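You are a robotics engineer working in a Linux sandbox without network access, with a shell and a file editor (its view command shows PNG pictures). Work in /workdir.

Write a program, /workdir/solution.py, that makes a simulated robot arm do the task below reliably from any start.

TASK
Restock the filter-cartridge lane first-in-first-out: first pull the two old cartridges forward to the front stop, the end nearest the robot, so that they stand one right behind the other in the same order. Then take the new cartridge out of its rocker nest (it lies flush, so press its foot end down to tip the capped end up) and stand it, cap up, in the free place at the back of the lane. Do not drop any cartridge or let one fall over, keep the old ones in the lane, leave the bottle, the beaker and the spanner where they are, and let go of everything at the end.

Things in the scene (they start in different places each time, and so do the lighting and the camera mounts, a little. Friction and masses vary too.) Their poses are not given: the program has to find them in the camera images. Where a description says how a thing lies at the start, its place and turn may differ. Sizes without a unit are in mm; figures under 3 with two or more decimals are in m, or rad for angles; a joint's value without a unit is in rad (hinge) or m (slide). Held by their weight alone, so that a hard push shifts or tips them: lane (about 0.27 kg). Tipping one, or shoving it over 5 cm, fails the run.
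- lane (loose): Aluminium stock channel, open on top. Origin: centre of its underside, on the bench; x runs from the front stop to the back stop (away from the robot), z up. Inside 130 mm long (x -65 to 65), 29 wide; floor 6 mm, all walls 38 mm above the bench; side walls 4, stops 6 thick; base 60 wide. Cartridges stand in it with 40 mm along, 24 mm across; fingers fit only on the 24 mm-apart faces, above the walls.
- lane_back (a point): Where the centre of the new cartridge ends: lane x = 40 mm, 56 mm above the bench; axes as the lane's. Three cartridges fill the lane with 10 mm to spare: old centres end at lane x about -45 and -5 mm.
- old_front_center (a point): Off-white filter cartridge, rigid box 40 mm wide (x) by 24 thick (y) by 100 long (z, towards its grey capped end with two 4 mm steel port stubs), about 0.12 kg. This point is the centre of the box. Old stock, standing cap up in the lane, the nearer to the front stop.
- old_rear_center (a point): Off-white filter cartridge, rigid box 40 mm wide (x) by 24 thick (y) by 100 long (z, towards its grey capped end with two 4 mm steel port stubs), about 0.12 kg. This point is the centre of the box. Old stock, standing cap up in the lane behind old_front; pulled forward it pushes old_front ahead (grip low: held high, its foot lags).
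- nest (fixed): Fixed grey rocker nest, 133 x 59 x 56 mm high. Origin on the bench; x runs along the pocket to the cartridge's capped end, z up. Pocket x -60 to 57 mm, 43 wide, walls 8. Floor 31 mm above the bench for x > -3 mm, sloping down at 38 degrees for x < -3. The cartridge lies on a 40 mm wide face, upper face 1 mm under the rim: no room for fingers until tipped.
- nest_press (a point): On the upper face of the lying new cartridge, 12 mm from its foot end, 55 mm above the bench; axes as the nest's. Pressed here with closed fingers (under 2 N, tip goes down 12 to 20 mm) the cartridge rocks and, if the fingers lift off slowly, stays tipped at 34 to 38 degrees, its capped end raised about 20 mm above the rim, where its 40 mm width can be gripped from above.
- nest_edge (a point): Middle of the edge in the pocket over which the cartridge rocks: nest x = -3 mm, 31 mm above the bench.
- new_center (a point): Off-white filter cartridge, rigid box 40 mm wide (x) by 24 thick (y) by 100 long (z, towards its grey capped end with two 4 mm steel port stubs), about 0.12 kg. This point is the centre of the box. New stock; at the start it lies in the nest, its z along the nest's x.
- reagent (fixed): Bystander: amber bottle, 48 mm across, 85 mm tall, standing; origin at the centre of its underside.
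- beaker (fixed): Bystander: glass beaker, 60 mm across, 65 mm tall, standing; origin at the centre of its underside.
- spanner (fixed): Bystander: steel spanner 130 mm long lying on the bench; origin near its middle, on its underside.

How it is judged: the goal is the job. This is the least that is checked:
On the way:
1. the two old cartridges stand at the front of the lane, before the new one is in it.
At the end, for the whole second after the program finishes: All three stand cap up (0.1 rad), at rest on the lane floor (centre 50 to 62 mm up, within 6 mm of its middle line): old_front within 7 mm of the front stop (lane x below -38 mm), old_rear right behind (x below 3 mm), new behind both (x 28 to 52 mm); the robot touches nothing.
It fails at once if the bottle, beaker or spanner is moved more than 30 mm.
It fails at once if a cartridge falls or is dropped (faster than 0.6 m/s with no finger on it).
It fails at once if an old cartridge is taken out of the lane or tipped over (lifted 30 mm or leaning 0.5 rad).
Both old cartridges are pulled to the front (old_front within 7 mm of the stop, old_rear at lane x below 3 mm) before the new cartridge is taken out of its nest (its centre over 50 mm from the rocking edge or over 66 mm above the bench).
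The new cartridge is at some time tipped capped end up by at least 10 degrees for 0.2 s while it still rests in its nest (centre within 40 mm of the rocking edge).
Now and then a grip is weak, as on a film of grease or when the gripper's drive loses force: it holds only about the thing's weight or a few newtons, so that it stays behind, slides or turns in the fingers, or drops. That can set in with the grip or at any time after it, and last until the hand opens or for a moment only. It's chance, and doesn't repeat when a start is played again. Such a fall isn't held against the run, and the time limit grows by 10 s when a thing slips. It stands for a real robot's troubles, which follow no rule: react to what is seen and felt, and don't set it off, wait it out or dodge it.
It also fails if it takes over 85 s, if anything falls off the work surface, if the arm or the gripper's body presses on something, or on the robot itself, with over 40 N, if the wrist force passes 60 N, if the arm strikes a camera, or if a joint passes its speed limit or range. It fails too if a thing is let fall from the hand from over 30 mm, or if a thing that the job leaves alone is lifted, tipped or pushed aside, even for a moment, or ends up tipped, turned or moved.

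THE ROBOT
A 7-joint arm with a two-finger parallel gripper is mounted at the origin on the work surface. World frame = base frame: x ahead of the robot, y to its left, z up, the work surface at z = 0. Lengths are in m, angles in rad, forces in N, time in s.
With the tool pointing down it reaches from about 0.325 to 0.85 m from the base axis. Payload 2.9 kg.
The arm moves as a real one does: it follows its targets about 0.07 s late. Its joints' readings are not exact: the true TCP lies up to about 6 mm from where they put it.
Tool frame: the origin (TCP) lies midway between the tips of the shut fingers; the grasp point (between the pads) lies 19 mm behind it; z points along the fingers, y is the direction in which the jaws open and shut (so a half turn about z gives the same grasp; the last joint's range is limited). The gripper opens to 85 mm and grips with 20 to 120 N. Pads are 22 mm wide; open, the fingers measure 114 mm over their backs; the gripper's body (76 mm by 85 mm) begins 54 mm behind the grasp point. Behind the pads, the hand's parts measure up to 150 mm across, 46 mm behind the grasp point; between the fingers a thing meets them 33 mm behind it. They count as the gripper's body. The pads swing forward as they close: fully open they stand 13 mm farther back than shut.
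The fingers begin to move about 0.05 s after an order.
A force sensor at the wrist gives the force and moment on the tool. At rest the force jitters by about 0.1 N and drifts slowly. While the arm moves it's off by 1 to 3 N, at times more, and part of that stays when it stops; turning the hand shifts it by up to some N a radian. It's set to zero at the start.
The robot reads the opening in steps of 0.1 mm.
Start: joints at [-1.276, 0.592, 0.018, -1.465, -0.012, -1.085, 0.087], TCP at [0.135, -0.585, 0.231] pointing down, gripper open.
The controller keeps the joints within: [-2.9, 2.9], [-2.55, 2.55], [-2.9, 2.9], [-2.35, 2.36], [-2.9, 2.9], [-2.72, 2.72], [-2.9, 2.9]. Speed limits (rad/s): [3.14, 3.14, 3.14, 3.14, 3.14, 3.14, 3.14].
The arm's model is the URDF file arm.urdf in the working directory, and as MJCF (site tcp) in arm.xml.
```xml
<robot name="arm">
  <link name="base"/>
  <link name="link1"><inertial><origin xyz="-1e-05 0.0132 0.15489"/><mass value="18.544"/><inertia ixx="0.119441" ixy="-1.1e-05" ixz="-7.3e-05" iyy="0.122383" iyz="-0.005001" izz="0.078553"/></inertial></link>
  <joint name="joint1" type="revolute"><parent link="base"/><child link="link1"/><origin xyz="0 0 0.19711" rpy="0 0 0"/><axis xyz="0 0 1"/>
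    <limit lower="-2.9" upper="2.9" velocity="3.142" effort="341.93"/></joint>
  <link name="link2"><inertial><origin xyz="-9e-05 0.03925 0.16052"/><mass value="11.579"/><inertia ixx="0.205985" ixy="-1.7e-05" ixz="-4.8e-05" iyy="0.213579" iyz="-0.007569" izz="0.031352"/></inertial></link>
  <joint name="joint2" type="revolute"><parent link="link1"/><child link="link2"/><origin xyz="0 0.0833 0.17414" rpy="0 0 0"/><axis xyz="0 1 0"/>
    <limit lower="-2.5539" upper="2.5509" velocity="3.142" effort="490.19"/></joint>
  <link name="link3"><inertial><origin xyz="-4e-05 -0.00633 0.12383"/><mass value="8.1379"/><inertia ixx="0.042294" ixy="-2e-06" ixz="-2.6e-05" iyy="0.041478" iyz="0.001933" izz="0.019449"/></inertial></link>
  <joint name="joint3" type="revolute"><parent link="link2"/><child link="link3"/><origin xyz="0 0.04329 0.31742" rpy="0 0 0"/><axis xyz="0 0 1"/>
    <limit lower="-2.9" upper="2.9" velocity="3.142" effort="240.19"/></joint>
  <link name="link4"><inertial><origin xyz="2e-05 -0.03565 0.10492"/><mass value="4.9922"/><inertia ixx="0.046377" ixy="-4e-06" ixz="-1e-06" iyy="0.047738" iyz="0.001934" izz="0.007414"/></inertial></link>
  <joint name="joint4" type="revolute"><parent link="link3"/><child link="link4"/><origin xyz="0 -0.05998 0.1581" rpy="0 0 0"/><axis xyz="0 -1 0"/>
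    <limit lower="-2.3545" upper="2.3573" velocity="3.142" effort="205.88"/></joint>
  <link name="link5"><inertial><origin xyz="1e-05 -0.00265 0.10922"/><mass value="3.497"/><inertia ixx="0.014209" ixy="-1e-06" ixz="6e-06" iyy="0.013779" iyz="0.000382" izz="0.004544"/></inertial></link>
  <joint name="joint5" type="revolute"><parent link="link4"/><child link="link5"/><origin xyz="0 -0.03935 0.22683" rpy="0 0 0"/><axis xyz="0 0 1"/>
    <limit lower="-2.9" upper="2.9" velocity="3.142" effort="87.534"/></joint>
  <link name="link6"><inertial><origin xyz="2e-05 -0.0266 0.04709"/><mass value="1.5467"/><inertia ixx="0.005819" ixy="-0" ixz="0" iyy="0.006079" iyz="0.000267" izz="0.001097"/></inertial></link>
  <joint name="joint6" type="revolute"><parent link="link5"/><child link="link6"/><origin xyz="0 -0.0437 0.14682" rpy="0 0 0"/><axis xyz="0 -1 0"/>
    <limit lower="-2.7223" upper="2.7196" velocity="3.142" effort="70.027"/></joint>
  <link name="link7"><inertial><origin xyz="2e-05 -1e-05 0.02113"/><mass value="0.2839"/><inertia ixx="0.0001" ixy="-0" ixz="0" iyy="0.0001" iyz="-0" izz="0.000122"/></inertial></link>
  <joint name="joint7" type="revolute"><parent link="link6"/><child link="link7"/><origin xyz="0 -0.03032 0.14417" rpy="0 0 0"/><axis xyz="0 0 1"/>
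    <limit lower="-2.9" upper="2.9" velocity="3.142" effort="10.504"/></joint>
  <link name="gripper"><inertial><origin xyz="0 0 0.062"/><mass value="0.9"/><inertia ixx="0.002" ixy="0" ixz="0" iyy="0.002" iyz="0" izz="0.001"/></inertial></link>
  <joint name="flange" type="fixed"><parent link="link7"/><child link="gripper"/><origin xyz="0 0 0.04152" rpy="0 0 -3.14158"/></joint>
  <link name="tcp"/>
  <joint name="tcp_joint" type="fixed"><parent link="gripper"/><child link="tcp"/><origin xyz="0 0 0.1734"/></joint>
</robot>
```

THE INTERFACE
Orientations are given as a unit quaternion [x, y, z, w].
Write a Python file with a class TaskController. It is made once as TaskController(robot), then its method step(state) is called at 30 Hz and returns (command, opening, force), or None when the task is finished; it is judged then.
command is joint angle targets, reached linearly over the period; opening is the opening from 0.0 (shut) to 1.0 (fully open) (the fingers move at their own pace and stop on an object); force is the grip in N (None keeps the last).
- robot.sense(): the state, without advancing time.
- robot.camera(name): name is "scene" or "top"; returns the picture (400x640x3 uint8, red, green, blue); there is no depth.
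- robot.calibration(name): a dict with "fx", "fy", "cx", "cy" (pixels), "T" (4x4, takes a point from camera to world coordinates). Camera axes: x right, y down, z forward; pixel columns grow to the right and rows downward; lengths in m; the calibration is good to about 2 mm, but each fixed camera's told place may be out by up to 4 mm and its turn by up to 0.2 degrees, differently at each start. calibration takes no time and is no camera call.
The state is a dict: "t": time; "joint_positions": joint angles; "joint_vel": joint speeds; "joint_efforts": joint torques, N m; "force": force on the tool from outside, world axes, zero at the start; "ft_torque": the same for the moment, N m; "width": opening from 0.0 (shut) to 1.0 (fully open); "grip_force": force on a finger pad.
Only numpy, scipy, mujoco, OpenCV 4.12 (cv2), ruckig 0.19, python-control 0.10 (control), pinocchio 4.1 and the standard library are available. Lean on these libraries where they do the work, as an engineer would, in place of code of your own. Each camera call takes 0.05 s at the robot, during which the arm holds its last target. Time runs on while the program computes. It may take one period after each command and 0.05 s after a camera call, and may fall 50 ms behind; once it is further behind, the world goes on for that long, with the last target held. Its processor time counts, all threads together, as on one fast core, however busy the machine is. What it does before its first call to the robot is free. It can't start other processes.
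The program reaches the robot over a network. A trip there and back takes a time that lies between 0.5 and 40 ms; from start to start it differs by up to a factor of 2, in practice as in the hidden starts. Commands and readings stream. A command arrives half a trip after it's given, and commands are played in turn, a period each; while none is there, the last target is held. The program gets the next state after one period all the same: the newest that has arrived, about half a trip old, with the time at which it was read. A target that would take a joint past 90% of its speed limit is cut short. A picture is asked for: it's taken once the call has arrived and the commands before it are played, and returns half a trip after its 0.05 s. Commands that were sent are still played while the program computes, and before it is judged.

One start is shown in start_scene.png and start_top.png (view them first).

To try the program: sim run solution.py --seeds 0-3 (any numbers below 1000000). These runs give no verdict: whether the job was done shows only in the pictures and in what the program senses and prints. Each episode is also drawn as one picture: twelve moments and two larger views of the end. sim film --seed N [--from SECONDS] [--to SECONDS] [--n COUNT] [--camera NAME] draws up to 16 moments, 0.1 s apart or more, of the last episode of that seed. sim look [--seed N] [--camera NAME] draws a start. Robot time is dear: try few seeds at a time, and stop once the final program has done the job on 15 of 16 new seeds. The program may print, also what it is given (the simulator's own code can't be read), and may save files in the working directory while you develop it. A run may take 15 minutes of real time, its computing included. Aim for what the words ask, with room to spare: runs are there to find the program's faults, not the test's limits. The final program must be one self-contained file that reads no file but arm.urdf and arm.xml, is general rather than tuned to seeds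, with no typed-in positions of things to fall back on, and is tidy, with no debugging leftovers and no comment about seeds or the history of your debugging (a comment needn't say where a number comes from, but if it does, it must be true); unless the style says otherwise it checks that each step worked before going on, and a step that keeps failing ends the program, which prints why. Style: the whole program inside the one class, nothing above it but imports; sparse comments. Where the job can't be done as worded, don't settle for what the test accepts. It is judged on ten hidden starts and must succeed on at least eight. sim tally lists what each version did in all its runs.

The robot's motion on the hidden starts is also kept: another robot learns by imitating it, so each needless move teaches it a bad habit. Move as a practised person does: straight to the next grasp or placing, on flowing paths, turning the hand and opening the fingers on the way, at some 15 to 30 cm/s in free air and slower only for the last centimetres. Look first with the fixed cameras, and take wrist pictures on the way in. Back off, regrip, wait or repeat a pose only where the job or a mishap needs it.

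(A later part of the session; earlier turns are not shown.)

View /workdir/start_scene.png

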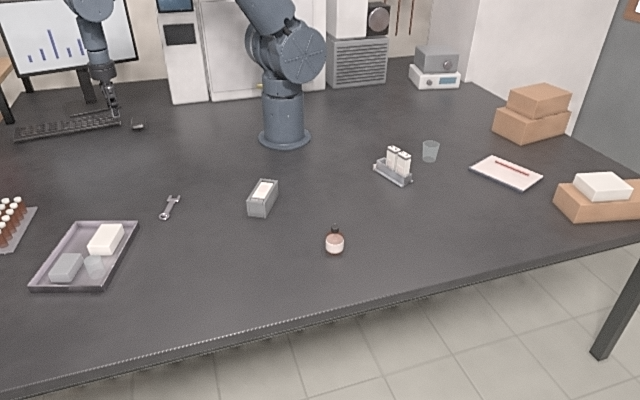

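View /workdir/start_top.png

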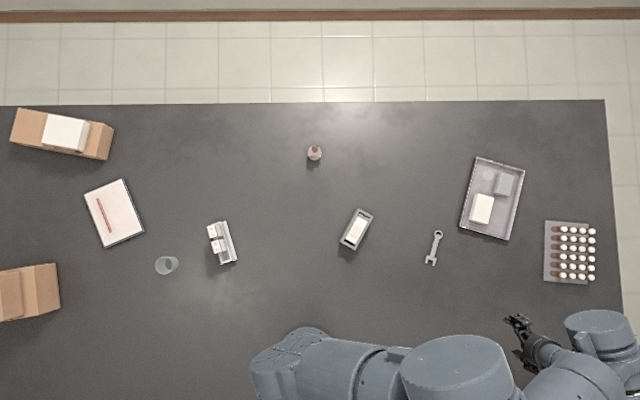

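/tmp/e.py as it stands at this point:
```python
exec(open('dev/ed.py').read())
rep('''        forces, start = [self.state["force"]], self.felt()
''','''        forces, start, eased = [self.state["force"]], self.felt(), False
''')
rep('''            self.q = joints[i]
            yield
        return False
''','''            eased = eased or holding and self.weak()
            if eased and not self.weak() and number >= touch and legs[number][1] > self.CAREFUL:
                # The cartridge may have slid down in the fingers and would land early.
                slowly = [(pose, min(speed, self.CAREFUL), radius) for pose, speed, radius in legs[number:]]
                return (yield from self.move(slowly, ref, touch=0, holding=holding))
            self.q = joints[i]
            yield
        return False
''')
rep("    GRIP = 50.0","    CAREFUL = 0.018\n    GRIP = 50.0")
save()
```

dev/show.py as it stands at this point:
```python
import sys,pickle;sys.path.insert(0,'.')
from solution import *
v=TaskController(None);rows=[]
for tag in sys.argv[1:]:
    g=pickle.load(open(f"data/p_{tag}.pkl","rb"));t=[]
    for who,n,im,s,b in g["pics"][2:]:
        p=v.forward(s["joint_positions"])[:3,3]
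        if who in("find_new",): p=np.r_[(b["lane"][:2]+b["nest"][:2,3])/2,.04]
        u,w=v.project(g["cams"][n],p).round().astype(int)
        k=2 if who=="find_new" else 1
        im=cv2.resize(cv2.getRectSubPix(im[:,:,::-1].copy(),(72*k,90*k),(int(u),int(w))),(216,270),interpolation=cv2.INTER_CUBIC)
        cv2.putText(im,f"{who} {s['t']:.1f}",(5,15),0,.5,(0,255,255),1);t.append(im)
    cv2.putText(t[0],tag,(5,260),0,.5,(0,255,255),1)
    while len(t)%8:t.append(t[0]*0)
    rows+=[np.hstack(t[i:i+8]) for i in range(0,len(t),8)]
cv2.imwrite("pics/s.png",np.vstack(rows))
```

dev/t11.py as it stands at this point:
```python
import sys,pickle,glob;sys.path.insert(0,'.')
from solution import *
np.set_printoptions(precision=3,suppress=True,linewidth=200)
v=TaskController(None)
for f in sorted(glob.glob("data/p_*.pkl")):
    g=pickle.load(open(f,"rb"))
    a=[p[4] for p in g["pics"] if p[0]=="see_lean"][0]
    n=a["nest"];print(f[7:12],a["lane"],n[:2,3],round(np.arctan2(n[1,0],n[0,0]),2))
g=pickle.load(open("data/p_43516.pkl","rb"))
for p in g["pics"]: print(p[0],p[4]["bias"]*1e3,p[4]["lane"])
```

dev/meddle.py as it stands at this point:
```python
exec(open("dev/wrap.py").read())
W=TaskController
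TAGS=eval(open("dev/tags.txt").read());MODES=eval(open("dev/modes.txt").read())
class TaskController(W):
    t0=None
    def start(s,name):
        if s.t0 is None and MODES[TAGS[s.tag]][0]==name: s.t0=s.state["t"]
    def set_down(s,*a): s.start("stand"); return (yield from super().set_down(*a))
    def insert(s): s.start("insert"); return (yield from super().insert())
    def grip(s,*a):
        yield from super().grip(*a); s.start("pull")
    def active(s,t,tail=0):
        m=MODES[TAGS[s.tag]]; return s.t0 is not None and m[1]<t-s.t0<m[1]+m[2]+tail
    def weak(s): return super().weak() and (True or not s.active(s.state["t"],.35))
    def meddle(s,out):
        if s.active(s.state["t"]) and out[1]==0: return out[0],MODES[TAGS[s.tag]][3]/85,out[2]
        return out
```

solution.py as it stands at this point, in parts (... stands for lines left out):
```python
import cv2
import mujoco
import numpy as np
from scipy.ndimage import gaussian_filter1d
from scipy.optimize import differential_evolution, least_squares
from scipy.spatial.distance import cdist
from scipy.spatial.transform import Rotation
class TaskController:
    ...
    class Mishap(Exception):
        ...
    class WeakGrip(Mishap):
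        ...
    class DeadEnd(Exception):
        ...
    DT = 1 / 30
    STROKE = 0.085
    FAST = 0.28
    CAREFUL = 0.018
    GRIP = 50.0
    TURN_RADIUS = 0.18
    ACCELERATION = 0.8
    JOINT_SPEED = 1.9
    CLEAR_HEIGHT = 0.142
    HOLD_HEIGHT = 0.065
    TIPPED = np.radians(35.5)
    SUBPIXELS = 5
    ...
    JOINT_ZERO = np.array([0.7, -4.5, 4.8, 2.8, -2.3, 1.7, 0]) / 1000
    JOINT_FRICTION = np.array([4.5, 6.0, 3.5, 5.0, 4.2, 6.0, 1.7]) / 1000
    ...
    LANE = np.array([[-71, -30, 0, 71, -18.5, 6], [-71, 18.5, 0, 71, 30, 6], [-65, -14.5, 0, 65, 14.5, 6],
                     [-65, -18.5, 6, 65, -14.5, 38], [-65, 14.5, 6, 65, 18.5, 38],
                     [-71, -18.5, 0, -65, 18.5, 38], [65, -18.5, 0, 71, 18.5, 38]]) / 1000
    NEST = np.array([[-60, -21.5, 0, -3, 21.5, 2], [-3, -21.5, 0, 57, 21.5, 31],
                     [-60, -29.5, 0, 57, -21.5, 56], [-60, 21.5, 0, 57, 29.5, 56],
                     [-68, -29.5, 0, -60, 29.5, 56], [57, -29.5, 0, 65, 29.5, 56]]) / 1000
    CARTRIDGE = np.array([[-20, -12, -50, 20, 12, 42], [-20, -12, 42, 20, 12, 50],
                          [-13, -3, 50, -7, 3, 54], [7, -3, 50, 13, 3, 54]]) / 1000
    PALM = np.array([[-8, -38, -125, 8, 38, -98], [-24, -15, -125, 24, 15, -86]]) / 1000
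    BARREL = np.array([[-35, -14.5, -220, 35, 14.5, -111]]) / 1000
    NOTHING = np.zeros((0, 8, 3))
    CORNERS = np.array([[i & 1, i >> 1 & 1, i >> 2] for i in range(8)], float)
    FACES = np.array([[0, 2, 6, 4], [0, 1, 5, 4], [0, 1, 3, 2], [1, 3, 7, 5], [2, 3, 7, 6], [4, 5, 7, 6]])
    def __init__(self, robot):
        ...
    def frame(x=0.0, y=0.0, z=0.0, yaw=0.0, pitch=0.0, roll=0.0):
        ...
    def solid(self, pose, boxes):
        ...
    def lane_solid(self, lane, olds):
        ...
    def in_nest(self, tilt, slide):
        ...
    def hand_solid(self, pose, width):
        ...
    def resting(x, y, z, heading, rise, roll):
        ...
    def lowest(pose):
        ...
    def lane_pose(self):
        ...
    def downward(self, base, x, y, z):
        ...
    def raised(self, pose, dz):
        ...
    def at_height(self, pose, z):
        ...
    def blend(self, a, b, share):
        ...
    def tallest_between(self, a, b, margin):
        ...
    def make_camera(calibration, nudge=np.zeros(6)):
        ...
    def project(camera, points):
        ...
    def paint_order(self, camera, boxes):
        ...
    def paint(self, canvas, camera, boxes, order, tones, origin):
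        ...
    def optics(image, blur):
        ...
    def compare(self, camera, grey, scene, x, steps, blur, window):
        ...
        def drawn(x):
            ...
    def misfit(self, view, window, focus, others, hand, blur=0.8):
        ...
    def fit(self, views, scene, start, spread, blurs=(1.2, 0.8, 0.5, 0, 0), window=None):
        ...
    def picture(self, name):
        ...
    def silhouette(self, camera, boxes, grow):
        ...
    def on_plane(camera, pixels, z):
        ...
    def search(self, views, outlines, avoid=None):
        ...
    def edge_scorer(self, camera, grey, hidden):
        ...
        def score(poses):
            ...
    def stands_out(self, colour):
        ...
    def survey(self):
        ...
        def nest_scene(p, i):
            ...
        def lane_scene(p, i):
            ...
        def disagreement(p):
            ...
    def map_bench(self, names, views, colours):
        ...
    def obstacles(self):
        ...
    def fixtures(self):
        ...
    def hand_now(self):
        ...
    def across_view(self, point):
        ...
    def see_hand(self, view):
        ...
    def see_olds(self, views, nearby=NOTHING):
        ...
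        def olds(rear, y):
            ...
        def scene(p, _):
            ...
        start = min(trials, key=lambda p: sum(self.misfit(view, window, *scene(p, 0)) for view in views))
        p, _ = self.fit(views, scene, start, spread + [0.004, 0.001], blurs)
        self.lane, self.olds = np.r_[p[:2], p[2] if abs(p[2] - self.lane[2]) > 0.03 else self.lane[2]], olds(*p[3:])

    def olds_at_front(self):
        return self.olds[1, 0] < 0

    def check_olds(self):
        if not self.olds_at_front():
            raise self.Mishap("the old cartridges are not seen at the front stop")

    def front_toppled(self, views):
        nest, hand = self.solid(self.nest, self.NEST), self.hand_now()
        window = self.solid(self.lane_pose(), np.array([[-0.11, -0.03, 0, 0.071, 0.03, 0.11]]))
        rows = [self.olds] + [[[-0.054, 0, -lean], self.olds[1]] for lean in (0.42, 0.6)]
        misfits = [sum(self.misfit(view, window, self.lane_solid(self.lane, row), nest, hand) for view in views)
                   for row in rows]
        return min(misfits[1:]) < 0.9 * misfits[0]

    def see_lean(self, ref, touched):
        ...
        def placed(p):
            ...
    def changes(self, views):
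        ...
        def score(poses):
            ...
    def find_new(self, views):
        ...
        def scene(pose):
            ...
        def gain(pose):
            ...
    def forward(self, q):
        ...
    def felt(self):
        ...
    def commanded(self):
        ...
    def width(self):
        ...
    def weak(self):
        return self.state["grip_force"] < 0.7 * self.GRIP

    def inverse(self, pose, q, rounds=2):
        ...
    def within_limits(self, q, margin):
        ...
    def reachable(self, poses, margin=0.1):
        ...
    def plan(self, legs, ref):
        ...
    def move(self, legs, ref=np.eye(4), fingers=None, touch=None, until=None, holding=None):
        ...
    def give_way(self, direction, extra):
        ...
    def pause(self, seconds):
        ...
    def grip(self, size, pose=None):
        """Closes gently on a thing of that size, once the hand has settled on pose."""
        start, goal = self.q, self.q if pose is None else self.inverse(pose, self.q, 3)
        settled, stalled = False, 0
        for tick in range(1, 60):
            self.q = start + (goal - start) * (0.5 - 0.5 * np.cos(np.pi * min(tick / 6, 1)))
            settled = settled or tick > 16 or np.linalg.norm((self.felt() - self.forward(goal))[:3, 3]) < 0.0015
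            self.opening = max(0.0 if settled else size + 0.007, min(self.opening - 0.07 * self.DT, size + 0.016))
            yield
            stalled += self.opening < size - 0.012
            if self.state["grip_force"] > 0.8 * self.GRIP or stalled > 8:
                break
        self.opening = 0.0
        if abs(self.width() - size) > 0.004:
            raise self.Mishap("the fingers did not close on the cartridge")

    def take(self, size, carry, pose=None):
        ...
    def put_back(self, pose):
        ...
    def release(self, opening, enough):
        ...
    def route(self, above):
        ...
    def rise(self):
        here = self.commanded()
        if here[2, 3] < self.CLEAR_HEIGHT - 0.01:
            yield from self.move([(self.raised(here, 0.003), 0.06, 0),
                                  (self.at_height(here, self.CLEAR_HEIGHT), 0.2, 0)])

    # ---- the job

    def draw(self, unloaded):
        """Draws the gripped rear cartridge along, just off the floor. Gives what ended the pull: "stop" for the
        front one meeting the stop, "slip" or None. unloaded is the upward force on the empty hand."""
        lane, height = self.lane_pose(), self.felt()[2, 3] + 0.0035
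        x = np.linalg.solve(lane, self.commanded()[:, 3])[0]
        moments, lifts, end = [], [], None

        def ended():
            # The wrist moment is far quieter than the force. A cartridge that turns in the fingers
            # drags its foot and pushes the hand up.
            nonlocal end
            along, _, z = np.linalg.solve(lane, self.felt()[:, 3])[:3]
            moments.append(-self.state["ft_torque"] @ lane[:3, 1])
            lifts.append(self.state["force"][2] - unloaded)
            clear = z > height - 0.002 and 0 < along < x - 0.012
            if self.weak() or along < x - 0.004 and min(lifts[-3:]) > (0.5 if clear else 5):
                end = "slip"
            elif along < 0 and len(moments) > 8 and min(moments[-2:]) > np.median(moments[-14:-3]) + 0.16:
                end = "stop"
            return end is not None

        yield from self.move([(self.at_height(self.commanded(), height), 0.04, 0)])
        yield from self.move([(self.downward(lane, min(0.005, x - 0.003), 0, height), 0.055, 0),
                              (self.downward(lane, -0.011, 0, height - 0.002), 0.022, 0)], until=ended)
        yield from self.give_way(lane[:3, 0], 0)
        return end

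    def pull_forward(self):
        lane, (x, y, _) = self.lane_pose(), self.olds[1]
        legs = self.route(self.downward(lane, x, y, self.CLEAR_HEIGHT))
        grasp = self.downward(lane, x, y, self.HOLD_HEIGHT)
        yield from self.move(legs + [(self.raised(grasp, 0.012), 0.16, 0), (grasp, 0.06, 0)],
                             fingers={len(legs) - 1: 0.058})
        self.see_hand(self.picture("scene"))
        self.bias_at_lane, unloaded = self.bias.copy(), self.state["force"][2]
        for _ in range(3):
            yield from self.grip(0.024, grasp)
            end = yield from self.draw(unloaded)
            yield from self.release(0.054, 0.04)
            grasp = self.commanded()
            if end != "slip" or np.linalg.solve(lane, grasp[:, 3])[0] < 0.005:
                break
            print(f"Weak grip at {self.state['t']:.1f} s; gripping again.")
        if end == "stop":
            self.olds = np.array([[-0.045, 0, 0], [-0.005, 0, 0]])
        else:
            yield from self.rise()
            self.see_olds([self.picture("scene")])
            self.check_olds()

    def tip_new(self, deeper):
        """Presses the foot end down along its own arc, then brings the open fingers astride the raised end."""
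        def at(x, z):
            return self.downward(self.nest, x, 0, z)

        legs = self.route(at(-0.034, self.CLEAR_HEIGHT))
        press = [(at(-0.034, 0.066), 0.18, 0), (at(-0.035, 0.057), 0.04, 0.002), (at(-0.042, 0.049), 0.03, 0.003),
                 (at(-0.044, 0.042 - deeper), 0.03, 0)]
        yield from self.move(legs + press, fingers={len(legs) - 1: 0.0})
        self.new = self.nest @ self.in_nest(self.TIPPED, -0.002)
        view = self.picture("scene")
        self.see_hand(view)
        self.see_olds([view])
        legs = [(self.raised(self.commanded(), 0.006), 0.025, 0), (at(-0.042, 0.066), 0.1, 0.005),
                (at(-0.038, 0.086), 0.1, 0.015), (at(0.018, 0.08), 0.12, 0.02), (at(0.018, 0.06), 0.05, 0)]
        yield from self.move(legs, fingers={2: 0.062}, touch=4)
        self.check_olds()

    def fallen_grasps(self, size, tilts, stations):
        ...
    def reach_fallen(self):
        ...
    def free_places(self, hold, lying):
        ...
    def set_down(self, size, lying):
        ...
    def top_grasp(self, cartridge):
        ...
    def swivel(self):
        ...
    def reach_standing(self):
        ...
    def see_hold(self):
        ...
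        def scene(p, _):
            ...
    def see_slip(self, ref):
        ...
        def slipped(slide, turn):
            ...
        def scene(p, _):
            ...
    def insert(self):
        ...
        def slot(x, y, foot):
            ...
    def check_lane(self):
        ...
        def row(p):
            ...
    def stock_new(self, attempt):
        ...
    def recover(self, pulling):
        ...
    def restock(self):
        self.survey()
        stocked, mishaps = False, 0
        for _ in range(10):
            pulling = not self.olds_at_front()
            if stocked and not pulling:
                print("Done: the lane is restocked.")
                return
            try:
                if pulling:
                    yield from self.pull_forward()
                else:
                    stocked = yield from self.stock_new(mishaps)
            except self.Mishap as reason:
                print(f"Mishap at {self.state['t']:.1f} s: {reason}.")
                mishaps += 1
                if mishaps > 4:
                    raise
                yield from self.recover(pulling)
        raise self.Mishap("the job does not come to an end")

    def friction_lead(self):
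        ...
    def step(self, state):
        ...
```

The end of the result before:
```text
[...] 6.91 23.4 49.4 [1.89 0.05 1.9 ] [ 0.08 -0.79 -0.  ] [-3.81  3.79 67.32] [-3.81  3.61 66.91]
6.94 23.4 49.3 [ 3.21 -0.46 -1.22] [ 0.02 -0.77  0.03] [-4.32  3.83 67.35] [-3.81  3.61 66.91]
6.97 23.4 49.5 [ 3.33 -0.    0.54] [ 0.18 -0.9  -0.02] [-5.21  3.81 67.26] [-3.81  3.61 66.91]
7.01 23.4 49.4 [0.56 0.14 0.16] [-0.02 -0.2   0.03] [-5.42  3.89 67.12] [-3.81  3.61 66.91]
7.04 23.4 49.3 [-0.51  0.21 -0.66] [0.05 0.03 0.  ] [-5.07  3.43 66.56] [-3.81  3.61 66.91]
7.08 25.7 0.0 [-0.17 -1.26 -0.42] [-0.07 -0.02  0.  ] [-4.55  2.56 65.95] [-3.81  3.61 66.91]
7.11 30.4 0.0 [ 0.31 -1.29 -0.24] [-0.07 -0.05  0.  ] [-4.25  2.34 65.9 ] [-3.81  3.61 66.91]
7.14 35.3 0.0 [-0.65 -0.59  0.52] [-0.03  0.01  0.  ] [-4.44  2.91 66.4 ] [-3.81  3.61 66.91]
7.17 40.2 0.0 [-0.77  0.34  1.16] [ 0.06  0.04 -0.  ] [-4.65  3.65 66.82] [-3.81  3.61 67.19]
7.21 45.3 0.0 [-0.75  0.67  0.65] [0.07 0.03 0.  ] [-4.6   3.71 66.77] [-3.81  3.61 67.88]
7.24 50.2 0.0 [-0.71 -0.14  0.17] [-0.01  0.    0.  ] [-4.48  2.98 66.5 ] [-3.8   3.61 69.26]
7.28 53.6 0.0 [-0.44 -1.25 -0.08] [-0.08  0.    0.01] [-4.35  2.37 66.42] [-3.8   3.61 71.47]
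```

```bash
cd /workdir && cat > /tmp/e.py <<'E'
exec(open('dev/ed.py').read())
cut('    def draw(self','    def tip_new','''    def draw(self):
        """Draws the gripped rear cartridge along, just off the floor. Gives what ended the pull:
        "stop" for the front one meeting the stop, "slip" or None."""
        lane, height = self.lane_pose(), self.felt()[2, 3] + 0.0035
        x = np.linalg.solve(lane, self.commanded()[:, 3])[0]
        moments, lifts, end = [], [], None

        def ended():
            # The wrist moment is far quieter than the force. A cartridge that turns in the fingers
            # drags its foot and pushes the hand up.
            nonlocal end
            along = np.linalg.solve(lane, self.felt()[:, 3])[0]
            moments.append(-self.state["ft_torque"] @ lane[:3, 1])
            lifts.append(self.state["force"][2])
            under_way = along < x - 0.005 and len(lifts) > 8
            if self.weak() or under_way and along > 0 and min(lifts[-3:]) > np.median(lifts[:10]) + 2:
                end = "slip"
            elif under_way and along < -0.002 and min(moments[-2:]) > np.median(moments[-14:-3]) + 0.16:
                end = "stop"
            return end is not None

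        yield from self.move([(self.at_height(self.commanded(), height), 0.04, 0)])
        yield from self.move([(self.downward(lane, min(0.005, x - 0.001), 0, height), 0.055, 0),
                              (self.downward(lane, -0.012, 0, height - 0.002), 0.022, 0)], until=ended)
        yield from self.give_way(lane[:3, 0], 0)
        return end

    def pull_forward(self):
        lane, (x, y, _) = self.lane_pose(), self.olds[1]
        legs = self.route(self.downward(lane, x, y, self.CLEAR_HEIGHT))
        grasp = self.downward(lane, x, y, self.HOLD_HEIGHT)
        yield from self.move(legs + [(self.raised(grasp, 0.012), 0.16, 0), (grasp, 0.06, 0)],
                             fingers={len(legs) - 1: 0.058})
        self.see_hand(self.picture("scene"))
        self.bias_at_lane = self.bias.copy()
        for _ in range(3):
            yield from self.grip(0.024, grasp)
            end = yield from self.draw()
            yield from self.release(0.054, 0.04)
            if end != "slip":
                break
            print(f"Weak grip at {self.state['t']:.1f} s; gripping again.")
            grasp = self.commanded()
        if end != "stop":
            raise self.Mishap("the front stop was not felt")
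        self.olds = np.array([[-0.045, 0, 0], [-0.005, 0, 0]])

''')
cut('    def check_olds','    def front_toppled','')
rep('''        self.check_olds()
''','''        if not self.olds_at_front():
            raise self.Mishap("the old cartridges are not seen at the front stop")
''')
rep('< 0.7 * self.GRIP','< 0.8 * self.GRIP')
rep('> 0.8 * self.GRIP or stalled','> 0.9 * self.GRIP or stalled')
save()
E
python /tmp/e.py; grep -n "check_olds\|unloaded" solution.py
python - <<'E'
import sys,pickle,glob;sys.path.insert(0,'/workdir')
import os;os.chdir('/workdir')
from solution import *
v=TaskController(None)
for f in sorted(glob.glob("data/p_*.pkl")):
    g=pickle.load(open(f,"rb"))
    p0=[p for p in g["pics"] if p[0]=="pull_forward"][0];p1=[p for p in g["pics"] if p[0]=="tip_new"][0]
    L=v.frame(*p0[4]["lane"][:2],0,p0[4]["lane"][2]);v.bias=p1[4]["bias"]
    R=np.array([[np.linalg.solve(L,v.forward(s["joint_positions"])[:,3])[0],s["force"][2]] for s,q,o in g["s"] if p0[3]["t"]<s["t"]<p0[3]["t"]+3 and s["grip_force"]>40 and s["width"]>.2])[7:]
    G=np.array([s["grip_force"] for s,q,o in g["s"] if o==0 and s["width"]>.2 and s["grip_force"]>38])
    print(f[7:12],round(max(min(R[i-2:i+1,1]) for i in range(9,len(R)) if R[i,0]>0)-np.median(R[:10,1]),2),np.sort(G)[:4].round(1))
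E
python - <<'E'
t=eval(open('/workdir/dev/tags.txt').read());t["44565"]=202;open('/workdir/dev/tags.txt','w').write(repr(t))
E
echo '{202:("none",0,0,0),6:("pull",.5,1.1,23.98),2:("pull",1.75,.15,23.85)}' > dev/modes.txt
sed -i 's/and (True or not/and (TAGS[s.tag]!=6 or not/' dev/meddle.py; sim run dev/meddle.py --seeds 2,6,202; python dev/show.py 43672 46401 44565
```

View /workdir/pics/s.png

```text
42434 -0.51 [48.9 48.9 48.9 48.9]
42704 0.94 [48.8 48.9 48.9 48.9]
42769 0.68 [46.6 48.9 48.9 48.9]
43110 0.77 [48.9 48.9 48.9 48.9]
43386 0.86 [48.8 48.9 48.9 48.9]
43516 0.51 [42.4 48.4 48.7 48.8]
43596 -1.38 [47.  48.7 48.7 48.9]
43672 0.77 [48.8 48.9 49.  49. ]
44207 0.64 [48.7 48.8 48.8 48.8]
44565 0.96 [38.5 48.7 48.7 48.8]
seed 2: ran (26.53 s, 0.6 s of it while the program computed)
  peaks (forces smoothed over 0.04 s; joint_speed as a share of its limit): {'wrist_N': 14.29, 'joint_speed': 0.6}
  printed:
    tag 43672
    bias 4.1 [ 1.62  -1.766  0.   ]
    bias 9.5 [ 2.116 -1.739  0.   ]
    olds 9.5 [-3.813  1.217  0.   ] [ 0.565 -0.094 -0.247]
    Weak grip at 12.8 s; gripping again.
    The cartridge met the lane's rim; trying again.
    Done: the lane is restocked.
seed 6: ran (32.59 s, 0.76 s of it while the program computed)
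  peaks (forces smoothed over 0.04 s; joint_speed as a share of its limit): {'wrist_N': 15.55, 'joint_speed': 0.6}
  printed:
    tag 46401
    bias 4.3 [-0.513 -3.42   0.   ]
    Weak grip at 6.0 s; gripping again.
    Mishap at 8.0 s: the front stop was not felt.
    olds 10.5 [6.542 0.036 0.   ] [ 0.635 -0.085 -0.076]
    bias 13.3 [-0.04  -3.759  0.   ]
    bias 18.3 [-0.172 -3.567  0.   ]
    olds 18.3 [-3.32  -0.038  0.   ] [ 0.635 -0.086 -0.076]
    Done: the lane is restocked.
seed 202: ran (24.12 s, 0.53 s of it while the program computed)
  peaks (forces smoothed over 0.04 s; joint_speed as a share of its limit): {'wrist_N': 16.89, 'joint_speed': 0.6}
  printed:
    tag 44565
    bias 3.9 [ 0.162 -2.879  0.   ]
    bias 9.5 [ 0.651 -3.906  0.   ]
    olds 9.5 [-3.272  1.756  0.   ] [ 0.564 -0.264  0.105]
    Done: the lane is restocked.
seed 2 drawn, picture: /workdir/pics/film_73_2.png
seed 6 drawn, picture: /workdir/pics/film_73_6.png
seed 202 drawn, picture: /workdir/pics/film_73_202.png
3 run
Traceback (most recent call last):
  File "<stdin>", line 11, in <module>
ValueError: max() iterable argument is empty
```

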